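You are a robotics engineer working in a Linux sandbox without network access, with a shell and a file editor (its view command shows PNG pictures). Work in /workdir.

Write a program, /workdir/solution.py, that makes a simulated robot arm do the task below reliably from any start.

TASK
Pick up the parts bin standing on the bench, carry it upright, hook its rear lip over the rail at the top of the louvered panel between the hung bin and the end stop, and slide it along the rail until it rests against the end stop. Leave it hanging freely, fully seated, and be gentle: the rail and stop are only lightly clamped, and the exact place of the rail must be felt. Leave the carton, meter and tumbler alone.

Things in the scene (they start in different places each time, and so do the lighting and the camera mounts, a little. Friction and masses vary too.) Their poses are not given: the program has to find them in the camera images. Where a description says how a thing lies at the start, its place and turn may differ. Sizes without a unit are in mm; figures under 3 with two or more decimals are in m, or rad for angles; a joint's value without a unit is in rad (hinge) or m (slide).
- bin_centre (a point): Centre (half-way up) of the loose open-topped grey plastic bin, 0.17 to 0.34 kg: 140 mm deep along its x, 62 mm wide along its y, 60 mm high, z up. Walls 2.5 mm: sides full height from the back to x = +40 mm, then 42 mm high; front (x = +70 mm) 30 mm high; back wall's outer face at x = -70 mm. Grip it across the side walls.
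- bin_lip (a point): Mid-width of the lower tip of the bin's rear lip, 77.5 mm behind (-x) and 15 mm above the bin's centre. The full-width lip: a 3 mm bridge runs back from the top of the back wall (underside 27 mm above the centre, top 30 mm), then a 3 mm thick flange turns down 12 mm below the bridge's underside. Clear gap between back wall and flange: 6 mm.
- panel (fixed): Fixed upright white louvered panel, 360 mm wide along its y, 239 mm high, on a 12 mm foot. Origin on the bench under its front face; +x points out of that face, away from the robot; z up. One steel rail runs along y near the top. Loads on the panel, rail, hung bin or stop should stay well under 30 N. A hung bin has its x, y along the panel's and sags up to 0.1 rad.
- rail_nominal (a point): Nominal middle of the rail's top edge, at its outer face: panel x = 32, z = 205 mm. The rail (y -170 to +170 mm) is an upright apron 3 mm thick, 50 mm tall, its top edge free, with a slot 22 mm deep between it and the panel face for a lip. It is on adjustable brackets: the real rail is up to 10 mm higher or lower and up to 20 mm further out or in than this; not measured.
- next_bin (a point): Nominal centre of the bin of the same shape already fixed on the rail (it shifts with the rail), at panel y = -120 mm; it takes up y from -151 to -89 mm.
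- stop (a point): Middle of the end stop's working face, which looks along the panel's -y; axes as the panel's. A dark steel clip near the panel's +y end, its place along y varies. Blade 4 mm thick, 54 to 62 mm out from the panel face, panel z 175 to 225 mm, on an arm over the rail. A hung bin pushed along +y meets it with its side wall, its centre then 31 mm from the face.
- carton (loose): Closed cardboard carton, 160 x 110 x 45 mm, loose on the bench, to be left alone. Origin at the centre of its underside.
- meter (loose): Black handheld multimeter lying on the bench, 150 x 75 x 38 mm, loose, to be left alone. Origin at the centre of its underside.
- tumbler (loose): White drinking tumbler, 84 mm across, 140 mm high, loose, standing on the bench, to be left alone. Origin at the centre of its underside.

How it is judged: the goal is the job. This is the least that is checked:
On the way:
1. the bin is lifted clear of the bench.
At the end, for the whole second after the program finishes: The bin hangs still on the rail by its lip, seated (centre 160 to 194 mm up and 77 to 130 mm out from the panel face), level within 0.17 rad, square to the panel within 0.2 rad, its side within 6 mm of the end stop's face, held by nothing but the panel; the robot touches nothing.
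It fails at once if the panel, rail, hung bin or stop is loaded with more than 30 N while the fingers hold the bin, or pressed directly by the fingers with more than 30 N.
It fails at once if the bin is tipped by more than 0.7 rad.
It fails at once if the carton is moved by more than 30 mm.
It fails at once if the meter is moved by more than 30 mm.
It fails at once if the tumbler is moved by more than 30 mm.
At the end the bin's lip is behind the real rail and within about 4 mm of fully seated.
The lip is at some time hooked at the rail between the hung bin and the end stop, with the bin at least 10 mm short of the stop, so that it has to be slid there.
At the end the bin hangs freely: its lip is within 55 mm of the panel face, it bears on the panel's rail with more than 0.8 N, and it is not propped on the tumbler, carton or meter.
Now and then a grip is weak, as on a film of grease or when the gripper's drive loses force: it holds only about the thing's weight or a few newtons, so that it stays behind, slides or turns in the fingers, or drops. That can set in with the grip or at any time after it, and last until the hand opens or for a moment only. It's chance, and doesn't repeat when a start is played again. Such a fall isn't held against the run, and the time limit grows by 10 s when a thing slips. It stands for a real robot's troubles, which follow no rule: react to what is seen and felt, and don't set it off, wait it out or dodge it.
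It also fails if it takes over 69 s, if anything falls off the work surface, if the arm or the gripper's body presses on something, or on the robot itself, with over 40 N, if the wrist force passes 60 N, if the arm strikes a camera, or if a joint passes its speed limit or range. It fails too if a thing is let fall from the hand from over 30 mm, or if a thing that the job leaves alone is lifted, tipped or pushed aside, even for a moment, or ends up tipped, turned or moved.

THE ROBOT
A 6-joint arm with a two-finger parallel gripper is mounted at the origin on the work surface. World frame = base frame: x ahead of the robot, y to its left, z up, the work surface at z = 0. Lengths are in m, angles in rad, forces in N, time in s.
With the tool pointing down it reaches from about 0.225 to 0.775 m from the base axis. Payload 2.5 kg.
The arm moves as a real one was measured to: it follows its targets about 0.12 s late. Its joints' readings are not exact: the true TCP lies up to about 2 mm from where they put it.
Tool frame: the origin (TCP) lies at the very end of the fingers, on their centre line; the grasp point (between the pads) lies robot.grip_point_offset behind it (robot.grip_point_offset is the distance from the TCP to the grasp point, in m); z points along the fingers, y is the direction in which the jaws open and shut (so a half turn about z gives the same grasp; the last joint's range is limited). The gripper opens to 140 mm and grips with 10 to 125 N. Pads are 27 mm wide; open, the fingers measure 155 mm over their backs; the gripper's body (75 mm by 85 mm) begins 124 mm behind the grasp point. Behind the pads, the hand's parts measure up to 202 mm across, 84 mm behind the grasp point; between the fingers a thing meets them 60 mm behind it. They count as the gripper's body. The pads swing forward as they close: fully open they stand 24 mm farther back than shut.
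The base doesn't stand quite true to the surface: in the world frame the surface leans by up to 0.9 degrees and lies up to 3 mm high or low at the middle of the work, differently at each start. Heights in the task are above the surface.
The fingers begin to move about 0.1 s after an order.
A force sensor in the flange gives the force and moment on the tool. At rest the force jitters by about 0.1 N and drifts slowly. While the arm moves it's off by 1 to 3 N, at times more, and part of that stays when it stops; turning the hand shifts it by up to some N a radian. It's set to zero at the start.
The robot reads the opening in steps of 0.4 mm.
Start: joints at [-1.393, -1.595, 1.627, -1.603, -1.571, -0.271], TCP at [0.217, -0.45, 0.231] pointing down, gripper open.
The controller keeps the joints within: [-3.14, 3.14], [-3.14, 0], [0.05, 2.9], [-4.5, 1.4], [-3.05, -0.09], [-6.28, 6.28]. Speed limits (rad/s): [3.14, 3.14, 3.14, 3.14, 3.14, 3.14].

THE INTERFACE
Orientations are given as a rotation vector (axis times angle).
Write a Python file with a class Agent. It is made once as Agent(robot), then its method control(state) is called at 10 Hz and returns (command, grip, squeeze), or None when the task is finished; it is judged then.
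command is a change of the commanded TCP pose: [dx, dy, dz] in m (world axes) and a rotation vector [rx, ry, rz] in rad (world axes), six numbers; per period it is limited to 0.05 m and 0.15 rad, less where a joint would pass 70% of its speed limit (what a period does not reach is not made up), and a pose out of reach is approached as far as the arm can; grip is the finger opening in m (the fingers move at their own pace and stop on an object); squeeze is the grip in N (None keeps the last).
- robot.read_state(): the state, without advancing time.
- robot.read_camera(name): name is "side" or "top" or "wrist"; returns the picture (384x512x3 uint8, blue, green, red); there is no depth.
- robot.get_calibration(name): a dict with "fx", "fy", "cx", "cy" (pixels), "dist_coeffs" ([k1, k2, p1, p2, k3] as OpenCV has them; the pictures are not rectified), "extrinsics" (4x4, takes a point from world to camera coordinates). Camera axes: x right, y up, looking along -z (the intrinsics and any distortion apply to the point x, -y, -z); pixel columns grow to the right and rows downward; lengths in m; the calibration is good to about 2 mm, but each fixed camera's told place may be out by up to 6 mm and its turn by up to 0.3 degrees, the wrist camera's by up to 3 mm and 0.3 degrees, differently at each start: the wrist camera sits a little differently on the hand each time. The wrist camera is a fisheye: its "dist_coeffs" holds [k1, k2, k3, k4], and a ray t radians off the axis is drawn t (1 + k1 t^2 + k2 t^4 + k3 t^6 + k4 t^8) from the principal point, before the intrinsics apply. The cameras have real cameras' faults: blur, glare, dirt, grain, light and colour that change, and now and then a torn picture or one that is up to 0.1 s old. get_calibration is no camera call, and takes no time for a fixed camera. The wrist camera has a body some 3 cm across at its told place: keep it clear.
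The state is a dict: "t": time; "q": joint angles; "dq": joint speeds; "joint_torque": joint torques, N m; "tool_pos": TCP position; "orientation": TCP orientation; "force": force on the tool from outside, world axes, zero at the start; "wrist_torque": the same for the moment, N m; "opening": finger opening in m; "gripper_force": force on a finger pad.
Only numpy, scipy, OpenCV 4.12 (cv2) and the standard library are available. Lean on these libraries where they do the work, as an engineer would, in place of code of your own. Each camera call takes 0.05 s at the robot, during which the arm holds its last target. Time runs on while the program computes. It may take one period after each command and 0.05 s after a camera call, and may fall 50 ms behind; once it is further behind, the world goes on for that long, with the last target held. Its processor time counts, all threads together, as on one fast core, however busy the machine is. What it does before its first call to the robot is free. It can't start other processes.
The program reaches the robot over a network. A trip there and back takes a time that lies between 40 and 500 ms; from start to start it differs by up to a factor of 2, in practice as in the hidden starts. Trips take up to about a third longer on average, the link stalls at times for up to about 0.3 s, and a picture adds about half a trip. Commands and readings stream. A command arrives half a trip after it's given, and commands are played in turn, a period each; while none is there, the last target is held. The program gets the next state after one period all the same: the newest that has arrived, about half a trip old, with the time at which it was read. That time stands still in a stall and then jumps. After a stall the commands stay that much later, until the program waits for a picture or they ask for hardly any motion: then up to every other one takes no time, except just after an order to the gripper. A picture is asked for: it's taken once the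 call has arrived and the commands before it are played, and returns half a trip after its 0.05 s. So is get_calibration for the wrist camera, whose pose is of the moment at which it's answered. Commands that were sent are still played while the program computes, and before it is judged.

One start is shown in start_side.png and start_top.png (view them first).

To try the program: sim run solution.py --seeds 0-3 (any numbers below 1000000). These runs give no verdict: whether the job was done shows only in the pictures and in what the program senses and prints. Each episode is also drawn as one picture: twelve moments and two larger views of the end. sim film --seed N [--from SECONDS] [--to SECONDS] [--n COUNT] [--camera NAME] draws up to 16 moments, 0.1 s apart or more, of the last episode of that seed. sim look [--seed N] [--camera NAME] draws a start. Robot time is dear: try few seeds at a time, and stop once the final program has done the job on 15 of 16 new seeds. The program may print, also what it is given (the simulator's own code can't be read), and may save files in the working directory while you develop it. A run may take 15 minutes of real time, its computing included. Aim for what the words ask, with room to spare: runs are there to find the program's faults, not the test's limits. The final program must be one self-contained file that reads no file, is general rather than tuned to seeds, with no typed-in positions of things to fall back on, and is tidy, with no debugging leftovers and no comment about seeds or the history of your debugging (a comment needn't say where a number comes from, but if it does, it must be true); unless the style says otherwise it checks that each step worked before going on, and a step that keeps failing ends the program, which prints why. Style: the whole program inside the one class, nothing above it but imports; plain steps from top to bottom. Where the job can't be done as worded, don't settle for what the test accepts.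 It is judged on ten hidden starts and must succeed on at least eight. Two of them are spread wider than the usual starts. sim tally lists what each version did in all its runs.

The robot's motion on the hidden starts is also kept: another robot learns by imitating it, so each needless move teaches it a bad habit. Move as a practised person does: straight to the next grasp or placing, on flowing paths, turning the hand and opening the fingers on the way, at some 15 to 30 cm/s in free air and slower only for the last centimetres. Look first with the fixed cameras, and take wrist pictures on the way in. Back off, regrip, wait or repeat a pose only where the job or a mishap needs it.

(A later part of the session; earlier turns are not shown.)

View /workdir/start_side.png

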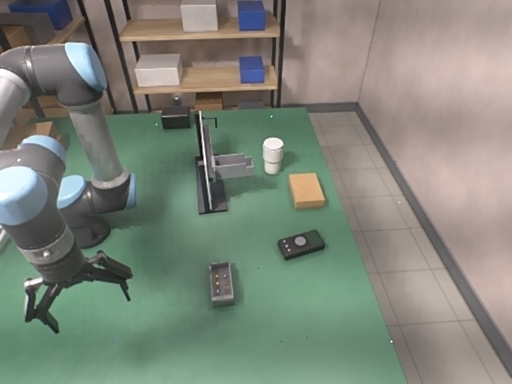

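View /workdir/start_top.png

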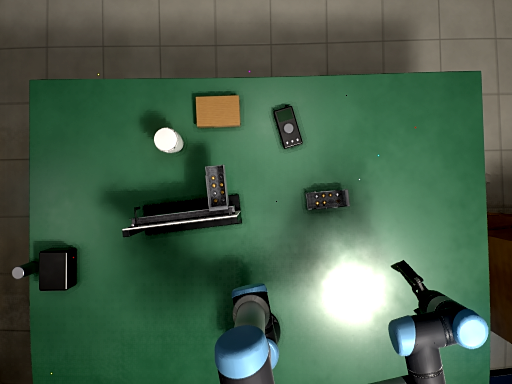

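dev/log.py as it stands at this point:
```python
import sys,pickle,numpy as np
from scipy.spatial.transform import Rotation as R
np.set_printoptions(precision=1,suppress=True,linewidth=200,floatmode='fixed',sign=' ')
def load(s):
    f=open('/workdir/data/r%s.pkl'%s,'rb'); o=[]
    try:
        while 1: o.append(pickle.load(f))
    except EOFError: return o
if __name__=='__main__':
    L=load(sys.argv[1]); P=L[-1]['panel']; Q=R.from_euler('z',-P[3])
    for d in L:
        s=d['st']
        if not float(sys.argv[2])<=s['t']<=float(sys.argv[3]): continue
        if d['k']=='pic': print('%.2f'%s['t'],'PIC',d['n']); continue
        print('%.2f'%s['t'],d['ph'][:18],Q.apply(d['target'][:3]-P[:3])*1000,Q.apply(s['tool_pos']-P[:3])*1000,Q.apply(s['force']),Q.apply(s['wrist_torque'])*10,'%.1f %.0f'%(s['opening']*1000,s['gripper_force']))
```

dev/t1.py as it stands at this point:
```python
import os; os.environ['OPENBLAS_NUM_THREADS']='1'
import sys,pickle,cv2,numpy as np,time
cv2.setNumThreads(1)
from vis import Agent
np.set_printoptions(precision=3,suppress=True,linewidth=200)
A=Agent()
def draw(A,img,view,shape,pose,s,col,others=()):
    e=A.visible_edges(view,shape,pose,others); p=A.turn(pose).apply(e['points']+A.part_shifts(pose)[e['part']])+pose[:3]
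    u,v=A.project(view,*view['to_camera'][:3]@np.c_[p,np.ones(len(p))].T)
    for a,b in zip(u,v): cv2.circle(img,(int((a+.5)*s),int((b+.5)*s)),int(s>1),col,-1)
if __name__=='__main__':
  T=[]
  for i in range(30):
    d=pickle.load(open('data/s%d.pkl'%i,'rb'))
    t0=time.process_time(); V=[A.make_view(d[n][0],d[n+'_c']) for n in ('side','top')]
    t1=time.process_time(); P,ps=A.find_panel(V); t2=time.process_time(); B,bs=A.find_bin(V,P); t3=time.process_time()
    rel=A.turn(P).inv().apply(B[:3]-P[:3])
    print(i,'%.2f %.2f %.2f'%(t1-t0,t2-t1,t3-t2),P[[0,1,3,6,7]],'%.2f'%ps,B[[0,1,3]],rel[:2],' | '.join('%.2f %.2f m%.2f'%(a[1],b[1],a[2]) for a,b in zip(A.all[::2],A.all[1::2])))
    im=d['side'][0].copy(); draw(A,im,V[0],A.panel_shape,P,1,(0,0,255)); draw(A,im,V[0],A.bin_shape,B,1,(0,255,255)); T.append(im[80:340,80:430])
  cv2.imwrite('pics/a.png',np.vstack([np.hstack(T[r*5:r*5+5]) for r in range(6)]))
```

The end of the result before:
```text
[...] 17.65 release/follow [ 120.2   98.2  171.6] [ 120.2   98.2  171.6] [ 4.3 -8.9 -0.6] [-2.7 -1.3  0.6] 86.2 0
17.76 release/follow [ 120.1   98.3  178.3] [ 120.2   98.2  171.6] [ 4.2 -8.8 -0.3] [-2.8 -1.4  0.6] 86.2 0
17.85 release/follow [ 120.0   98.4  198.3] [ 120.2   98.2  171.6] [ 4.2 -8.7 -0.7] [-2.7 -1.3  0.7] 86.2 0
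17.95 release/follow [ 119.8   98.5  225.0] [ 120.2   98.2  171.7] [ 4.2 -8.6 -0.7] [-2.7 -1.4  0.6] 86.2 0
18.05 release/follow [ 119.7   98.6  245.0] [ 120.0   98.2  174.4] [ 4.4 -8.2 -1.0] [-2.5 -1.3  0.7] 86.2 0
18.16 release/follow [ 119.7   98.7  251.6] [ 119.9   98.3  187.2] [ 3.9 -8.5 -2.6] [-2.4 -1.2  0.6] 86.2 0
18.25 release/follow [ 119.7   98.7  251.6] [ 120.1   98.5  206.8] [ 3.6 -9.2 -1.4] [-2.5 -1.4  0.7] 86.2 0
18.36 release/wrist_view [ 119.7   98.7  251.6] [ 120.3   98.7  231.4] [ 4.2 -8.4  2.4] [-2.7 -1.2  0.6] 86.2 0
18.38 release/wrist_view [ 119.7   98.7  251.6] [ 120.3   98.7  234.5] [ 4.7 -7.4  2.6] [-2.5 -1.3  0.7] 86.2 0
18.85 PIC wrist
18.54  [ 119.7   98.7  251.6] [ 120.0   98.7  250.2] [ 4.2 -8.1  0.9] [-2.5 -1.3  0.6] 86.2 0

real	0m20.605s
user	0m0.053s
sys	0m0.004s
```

View /workdir/pics/film_34_1.png

```bash
cd /workdir; cat > dev/pics.py <<'E'
import sys,cv2,numpy as np
from log import load
rows=[[cv2.putText(d['p'].copy(),'%s %.1f'%(s,d['st']['t']),(5,20),0,.6,(0,0,255),2) for d in load(s) if d['k']=='pic' and d['n']=='wrist'] for s in sys.argv[1:]]
o=[]
for r in rows:
    r+=[r[0]*0]*(-len(r)%4); o+=[np.hstack(r[k:k+4]) for k in range(0,len(r),4)]
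cv2.imwrite('pics/a.png',np.vstack(o))
E
python3 dev/pics.py 0 1 2; python3 dev/log.py 2 11.5 19.5 | cut -c1-130
```

View /workdir/pics/a.png

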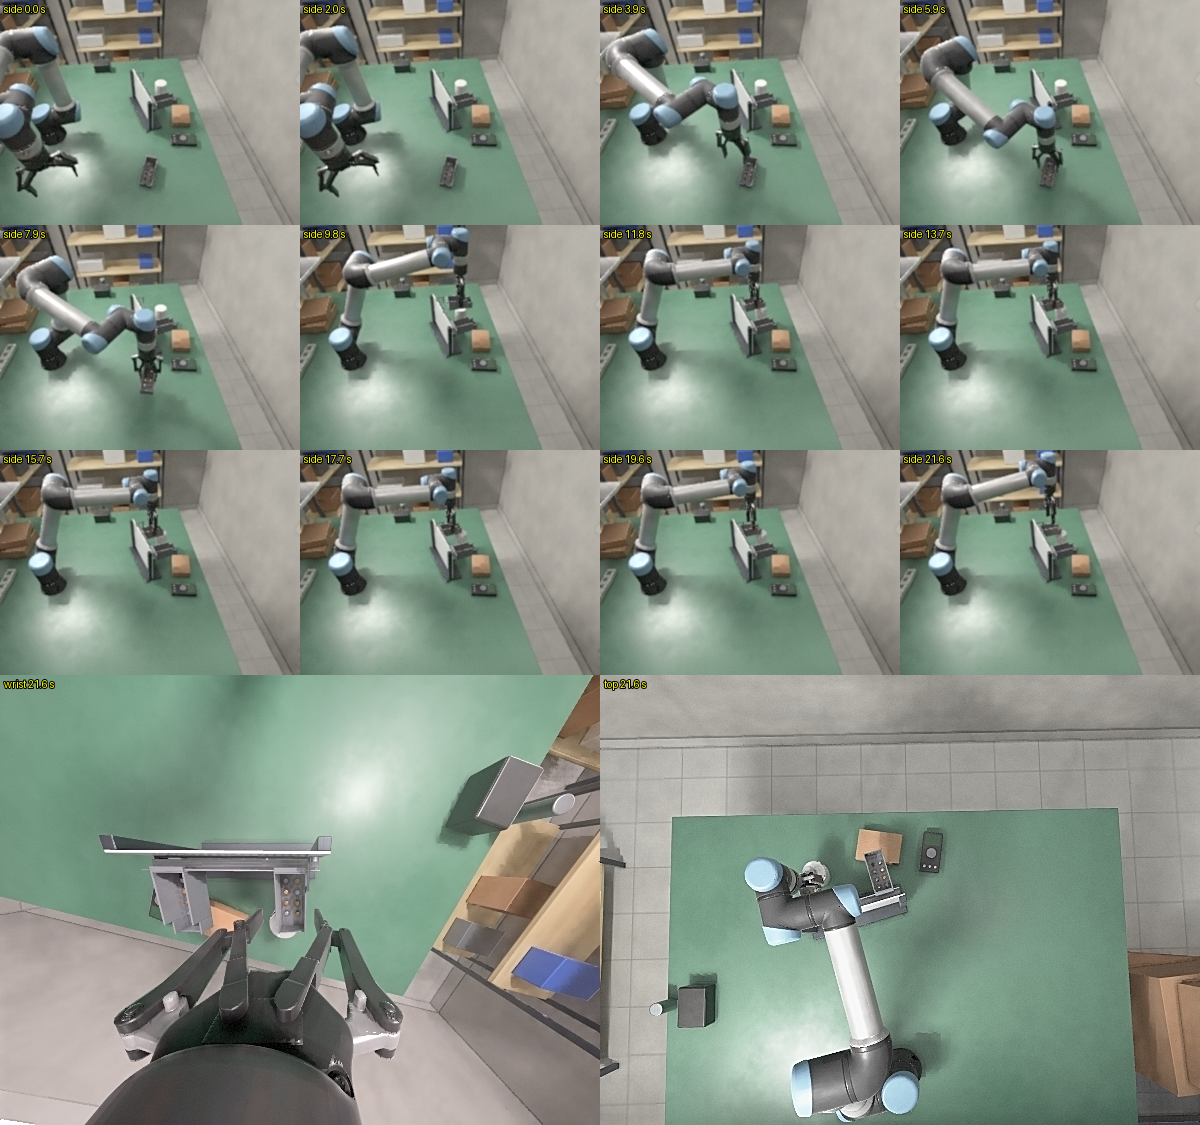

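```text
11.53 hook/follow [ 116.5   43.2  187.7] [ 128.7   54.9  188.3] [-1.9 -0.5 -4.0] [ 0.2 -0.6  0.3] 61.2 42
11.63 hook/follow [ 116.5   43.2  187.7] [ 123.3   49.8  187.9] [-2.2 -0.2 -3.6] [-0.1 -0.4  0.3] 61.2 42
11.72 hook/feel [ 115.3   43.2  187.7] [ 120.1   46.7  187.7] [-1.7 -0.5 -2.7] [-0.3 -0.1  0.2] 61.2 42
11.83 hook/feel [ 114.6   43.2  187.7] [ 117.5   44.2  187.6] [-1.7 -0.8 -2.6] [-0.1 -0.2  0.3] 61.2 42
11.93 hook/feel [ 113.9   43.2  187.7] [ 116.6   43.4  187.5] [-1.8 -0.4 -2.7] [ 0.1 -0.5  0.3] 61.2 42
12.03 hook/feel [ 113.2   43.2  187.7] [ 116.2   43.3  187.4] [-1.2 -0.7 -2.8] [ 0.2 -0.9  0.2] 61.2 42
12.13 hook/feel [ 112.5   43.2  187.7] [ 115.3   43.2  187.4] [-1.7 -0.4 -3.6] [ 0.1 -0.6  0.3] 61.2 42
12.22 hook/feel [ 111.8   43.2  187.7] [ 114.6   43.2  187.4] [-1.4 -0.6 -3.4] [ 0.2 -0.7  0.2] 61.2 42
12.32 hook/feel [ 111.1   43.2  187.7] [ 113.9   43.2  187.4] [-1.6 -0.7 -3.2] [ 0.2 -0.7  0.2] 61.2 42
12.41 hook/feel [ 110.4   43.2  187.7] [ 113.3   43.2  187.4] [-1.8 -0.5 -3.1] [ 0.2 -0.7  0.3] 61.2 42
12.52 hook/feel [ 109.7   43.2  187.7] [ 112.5   43.2  187.4] [-1.4 -0.9 -3.4] [ 0.2 -0.7  0.2] 61.2 42
12.63 hook/feel [ 109.0   43.2  187.7] [ 111.7   43.2  187.4] [-1.8 -1.2 -3.1] [ 0.2 -0.7  0.3] 61.2 42
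12.72 hook/feel [ 108.3   43.2  187.7] [ 111.1   43.2  187.4] [-1.4 -1.1 -2.9] [ 0.2 -0.7  0.2] 61.2 42
12.83 hook/feel [ 107.6   43.2  187.7] [ 110.3   43.2  187.4] [-0.6 -0.7 -2.5] [ 0.4 -5.9 -0.1] 61.2 42
12.93 hook/follow [ 107.6   43.2  187.7] [ 110.1   43.2  187.6] [ 2.2 -0.8 -2.6] [  1.0 -15.7  -0.9] 61.2 42
12.99 hook/follow [ 111.7   43.2  187.7] [ 110.0   43.2  187.7] [ 4.5 -0.6 -2.4] [  1.4 -23.1  -1.5] 61.2 42
13.11 hook/follow [ 111.7   43.2  187.7] [ 109.7   43.1  188.0] [ 8.6 -0.3 -2.4] [  2.4 -36.4  -2.5] 61.2 42
13.23 hook/feel [ 111.7   43.3  184.7] [ 109.4   43.1  188.2] [11.1  0.1 -2.8] [  3.3 -47.5  -3.2] 61.2 42
13.33 hook/feel [ 111.7   43.3  181.7] [ 109.7   43.0  188.1] [ 5.9 -0.5 -4.5] [  1.7 -30.9  -2.0] 61.2 42
13.42 hook/feel [ 111.8   43.3  178.7] [ 110.5   43.1  187.5] [-2.4 -1.3 -3.3] [ 0.4 -0.3  0.3] 61.2 42
13.50 hook/feel [ 111.8   43.3  175.7] [ 111.3   43.2  187.3] [-2.2 -1.0 -2.6] [ 0.2 -0.9  0.4] 61.2 42
13.62 hook/feel [ 111.8   43.3  173.7] [ 111.6   43.2  184.9] [-1.7 -0.7 -2.9] [ 0.1 -0.7  0.2] 61.2 42
13.73 hook/feel [ 111.8   43.3  172.5] [ 111.6   43.2  181.8] [-2.1 -0.6 -3.2] [ 0.2 -0.7  0.3] 61.2 42
13.83 hook/feel [ 111.8   43.3  171.8] [ 111.6   43.2  178.8] [-1.7 -0.9 -2.9] [ 0.1 -0.7  0.3] 61.2 42
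13.91 hook/feel [ 111.8   43.3  171.1] [ 111.6   43.3  176.6] [-2.0 -0.6 -3.1] [ 0.2 -0.7  0.3] 61.2 42
14.03 hook/feel [ 111.8   43.3  170.4] [ 111.6   43.3  173.9] [-2.2 -0.8 -3.5] [ 0.2 -0.7  0.4] 61.2 42
14.12 hook/feel [ 111.8   43.3  169.7] [ 111.6   43.2  172.6] [-2.0 -0.5 -3.4] [ 0.2 -0.7  0.3] 61.2 42
14.23 hook/feel [ 111.8   43.3  169.0] [ 111.6   43.2  171.6] [-1.9 -0.4 -3.0] [ 0.2 -0.7  0.3] 61.2 42
14.31 hook/feel [ 111.8   43.3  168.3] [ 111.6   43.2  171.1] [-1.8 -0.1 -3.1] [ 0.2 -0.7  0.3] 61.2 42
14.41 hook/feel [ 111.8   43.3  167.6] [ 111.6   43.3  170.4] [-1.8 -0.5 -2.6] [ 0.2 -0.7  0.2] 61.2 42
14.52 hook/feel [ 111.8   43.3  166.9] [ 111.6   43.3  169.6] [-2.0 -0.5 -3.1] [ 0.2 -0.7  0.3] 61.2 42
14.63 hook/feel [ 111.8   43.3  166.2] [ 111.6   43.3  168.8] [-1.9 -0.3 -2.5] [ 0.3 -0.7  0.3] 61.2 42
14.71 hook/feel [ 111.8   43.3  165.5] [ 111.6   43.3  168.3] [-1.7 -0.2 -3.1] [ 0.2 -0.7  0.3] 61.2 42
14.83 hook/feel [ 111.8   43.3  164.8] [ 111.6   43.3  167.4] [-2.7 -0.8 -1.1] [ 0.4  2.0  0.5] 61.2 42
14.93 hook/follow [ 111.8   43.3  164.8] [ 111.7   43.4  167.0] [-3.2 -1.0  2.7] [ 0.3  7.1  1.0] 61.2 43
15.03 hook/follow [ 111.8   43.3  168.8] [ 111.7   43.4  166.6] [-4.1 -1.4  6.6] [  0.2  11.5   1.4] 61.2 43
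15.12 hook/follow [ 111.8   43.3  168.8] [ 111.8   43.4  166.3] [-4.5 -1.2  8.3] [  0.4  12.8   1.5] 61.2 43
15.23 slide/feel [ 111.8   46.3  168.8] [ 111.8   43.4  165.6] [-4.5 -1.4  8.9] [  0.4  14.4   1.6] 61.2 43
15.32 slide/feel [ 111.8   49.3  168.8] [ 111.7   43.4  165.8] [-3.6 -0.8  5.6] [ 1.0  8.7  1.0] 61.2 43
15.43 slide/feel [ 111.8   52.3  168.8] [ 111.7   43.3  167.5] [-1.8 -0.3 -2.5] [ 0.2 -0.6  0.2] 61.2 42
15.53 slide/feel [ 111.8   55.3  168.9] [ 111.7   43.8  168.4] [-2.5 -0.9 -2.6] [-0.4 -0.8  0.3] 61.2 42
15.61 slide/feel [ 111.8   58.3  168.9] [ 111.6   45.4  168.5] [-2.4 -0.7 -2.7] [-0.1 -0.7  0.3] 61.2 42
15.71 slide/feel [ 111.8   61.3  168.9] [ 111.6   48.1  168.5] [-2.0 -1.1 -2.9] [ 0.2 -0.8  0.3] 61.2 42
15.82 slide/feel [ 111.8   64.3  168.9] [ 111.6   51.6  168.5] [-2.5 -0.3 -3.0] [ 0.1 -0.7  0.3] 61.2 42
15.93 slide/feel [ 111.8   66.3  168.9] [ 111.6   54.6  168.5] [-2.2 -0.3 -2.5] [ 0.2 -0.8  0.4] 61.2 42
16.03 slide/feel [ 111.8   67.5  168.9] [ 111.6   57.8  168.5] [-2.4 -1.2 -2.5] [ 0.3 -0.8  0.4] 61.2 42
16.12 slide/feel [ 111.8   68.2  168.9] [ 111.6   60.6  168.5] [-2.3 -0.8 -3.2] [ 0.2 -0.7  0.3] 61.2 42
16.23 slide/feel [ 111.8   68.9  168.9] [ 111.6   63.5  168.6] [-1.8 -1.2 -2.9] [ 0.5 -0.7  0.2] 61.2 42
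16.32 slide/feel [ 111.8   69.6  168.9] [ 111.6   65.5  168.6] [-2.0 -0.7 -3.1] [ 0.5 -0.7  0.2] 61.2 42
16.44 slide/feel [ 111.8   70.3  168.9] [ 111.6   67.3  168.6] [-2.0 -0.5 -3.6] [ 0.3 -0.7  0.2] 61.2 42
16.53 slide/feel [ 111.8   71.0  168.9] [ 111.6   68.0  168.6] [-1.9 -0.9 -3.2] [ 0.2 -0.7  0.3] 61.2 42
16.62 slide/feel [ 111.8   71.7  168.9] [ 111.6   68.7  168.6] [-2.4 -0.5 -3.3] [ 0.3 -0.8  0.3] 61.2 42
16.70 slide/feel [ 111.8   72.4  168.9] [ 111.6   69.2  168.6] [-2.1 -0.8 -3.1] [ 0.2 -0.7  0.3] 61.2 42
16.79 slide/feel [ 111.8   73.1  168.9] [ 111.6   69.9  168.6] [-2.0 -1.3 -3.4] [ 0.2 -0.6  0.3] 61.2 42
16.79 slide/feel [ 111.8   73.1  168.9] [ 111.6   69.9  168.6] [-2.0 -1.3 -3.4] [ 0.2 -0.6  0.3] 61.2 42
17.04 slide/feel [ 111.8   73.8  168.9] [ 111.6   71.5  168.6] [-2.1 -1.2 -3.5] [ 0.3 -0.8  0.3] 61.2 42
17.12 slide/feel [ 111.8   74.5  168.9] [ 111.6   71.8  168.6] [-2.2 -1.1 -3.9] [ 0.1 -0.7  0.3] 61.2 42
17.19 slide/feel [ 111.8   75.2  168.9] [ 111.6   72.1  168.6] [-2.3 -1.2 -3.5] [ 0.1 -0.7  0.3] 61.2 42
17.32 slide/feel [ 111.8   75.9  168.9] [ 111.6   73.0  168.6] [-2.3 -0.7 -3.4] [ 0.2 -0.8  0.3] 61.2 42
17.43 slide/feel [ 111.8   76.6  168.9] [ 111.6   73.6  168.6] [-2.5 -2.7 -3.4] [-4.7 -0.5  1.3] 61.2 42
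17.52 slide/follow [ 111.8   76.6  168.9] [ 111.7   73.7  168.6] [-2.7 -6.3 -2.5] [-15.3   1.7   3.5] 61.2 42
17.62 slide/follow [ 111.8   73.1  167.9] [ 111.7   73.9  168.6] [ -3.5 -10.5  -1.7] [-27.6   4.3   6.2] 61.2 43
17.73 slide/follow [ 111.8   73.1  167.9] [ 111.7   74.1  168.5] [ -4.4 -15.1  -0.9] [-41.1   7.1   9.2] 61.2 43
17.82 release/wrist_view [ 111.8   73.1  167.9] [ 111.7   74.2  168.5] [ -5.0 -18.3  -0.2] [-51.5   9.6  11.4] 61.2 43
17.93 release/wrist_view [ 111.8   73.1  167.9] [ 111.8   74.0  168.4] [ -4.4 -14.8  -0.8] [-40.3   6.9   9.0] 61.2 43
18.38 PIC wrist
18.02 release/hold [ 111.8   73.1  167.9] [ 111.8   73.5  168.0] [-2.1 -3.8 -2.4] [-6.7 -0.5  1.6] 61.2 42
18.48 release/hold [ 111.8   73.1  167.9] [ 111.6   73.1  167.6] [-2.1 -0.4 -3.0] [ 0.3 -0.7  0.3] 61.2 42
18.54 release/hold [ 111.8   73.1  167.9] [ 111.6   73.1  167.6] [-2.1 -0.7 -2.6] [ 0.3 -0.7  0.3] 61.2 42
18.68 release/hold [ 111.8   73.1  167.9] [ 111.7   73.1  167.6] [-1.9 -0.9  0.6] [ 0.1 -0.1  0.3] 67.1 0
18.77 release/hold [ 111.8   73.1  167.9] [ 111.8   73.1  167.9] [-2.2 -0.3  0.3] [ 0.1 -0.3  0.3] 85.8 0
18.83 release/hold [ 111.8   73.1  167.9] [ 111.8   73.1  167.9] [-2.0 -0.6  0.5] [ 0.1 -0.2  0.3] 86.2 0
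18.95 release/follow [ 111.8   73.1  167.9] [ 111.8   73.1  167.9] [-2.1 -0.2  0.2] [ 0.1 -0.2  0.3] 86.2 0
18.97 release/follow [ 111.8   73.1  174.6] [ 111.8   73.1  167.9] [-2.0 -0.2  0.3] [ 0.1 -0.3  0.3] 86.2 0
19.18 release/follow [ 111.9   73.0  194.6] [ 111.8   73.2  167.9] [-2.3 -0.4  0.4] [ 0.1 -0.3  0.4] 86.2 0
19.28 release/follow [ 112.1   72.9  221.3] [ 111.8   73.1  167.9] [-2.3 -0.3  0.2] [ 0.1 -0.3  0.3] 86.2 0
19.38 release/follow [ 112.2   72.9  241.3] [ 111.7   73.1  168.1] [-2.1 -0.2 -0.8] [ 0.1 -0.2  0.3] 86.2 0
19.47 release/follow [ 112.2   72.8  247.9] [ 111.6   73.1  171.2] [-1.8 -0.2 -1.5] [ 0.0 -0.3  0.3] 86.2 0
```

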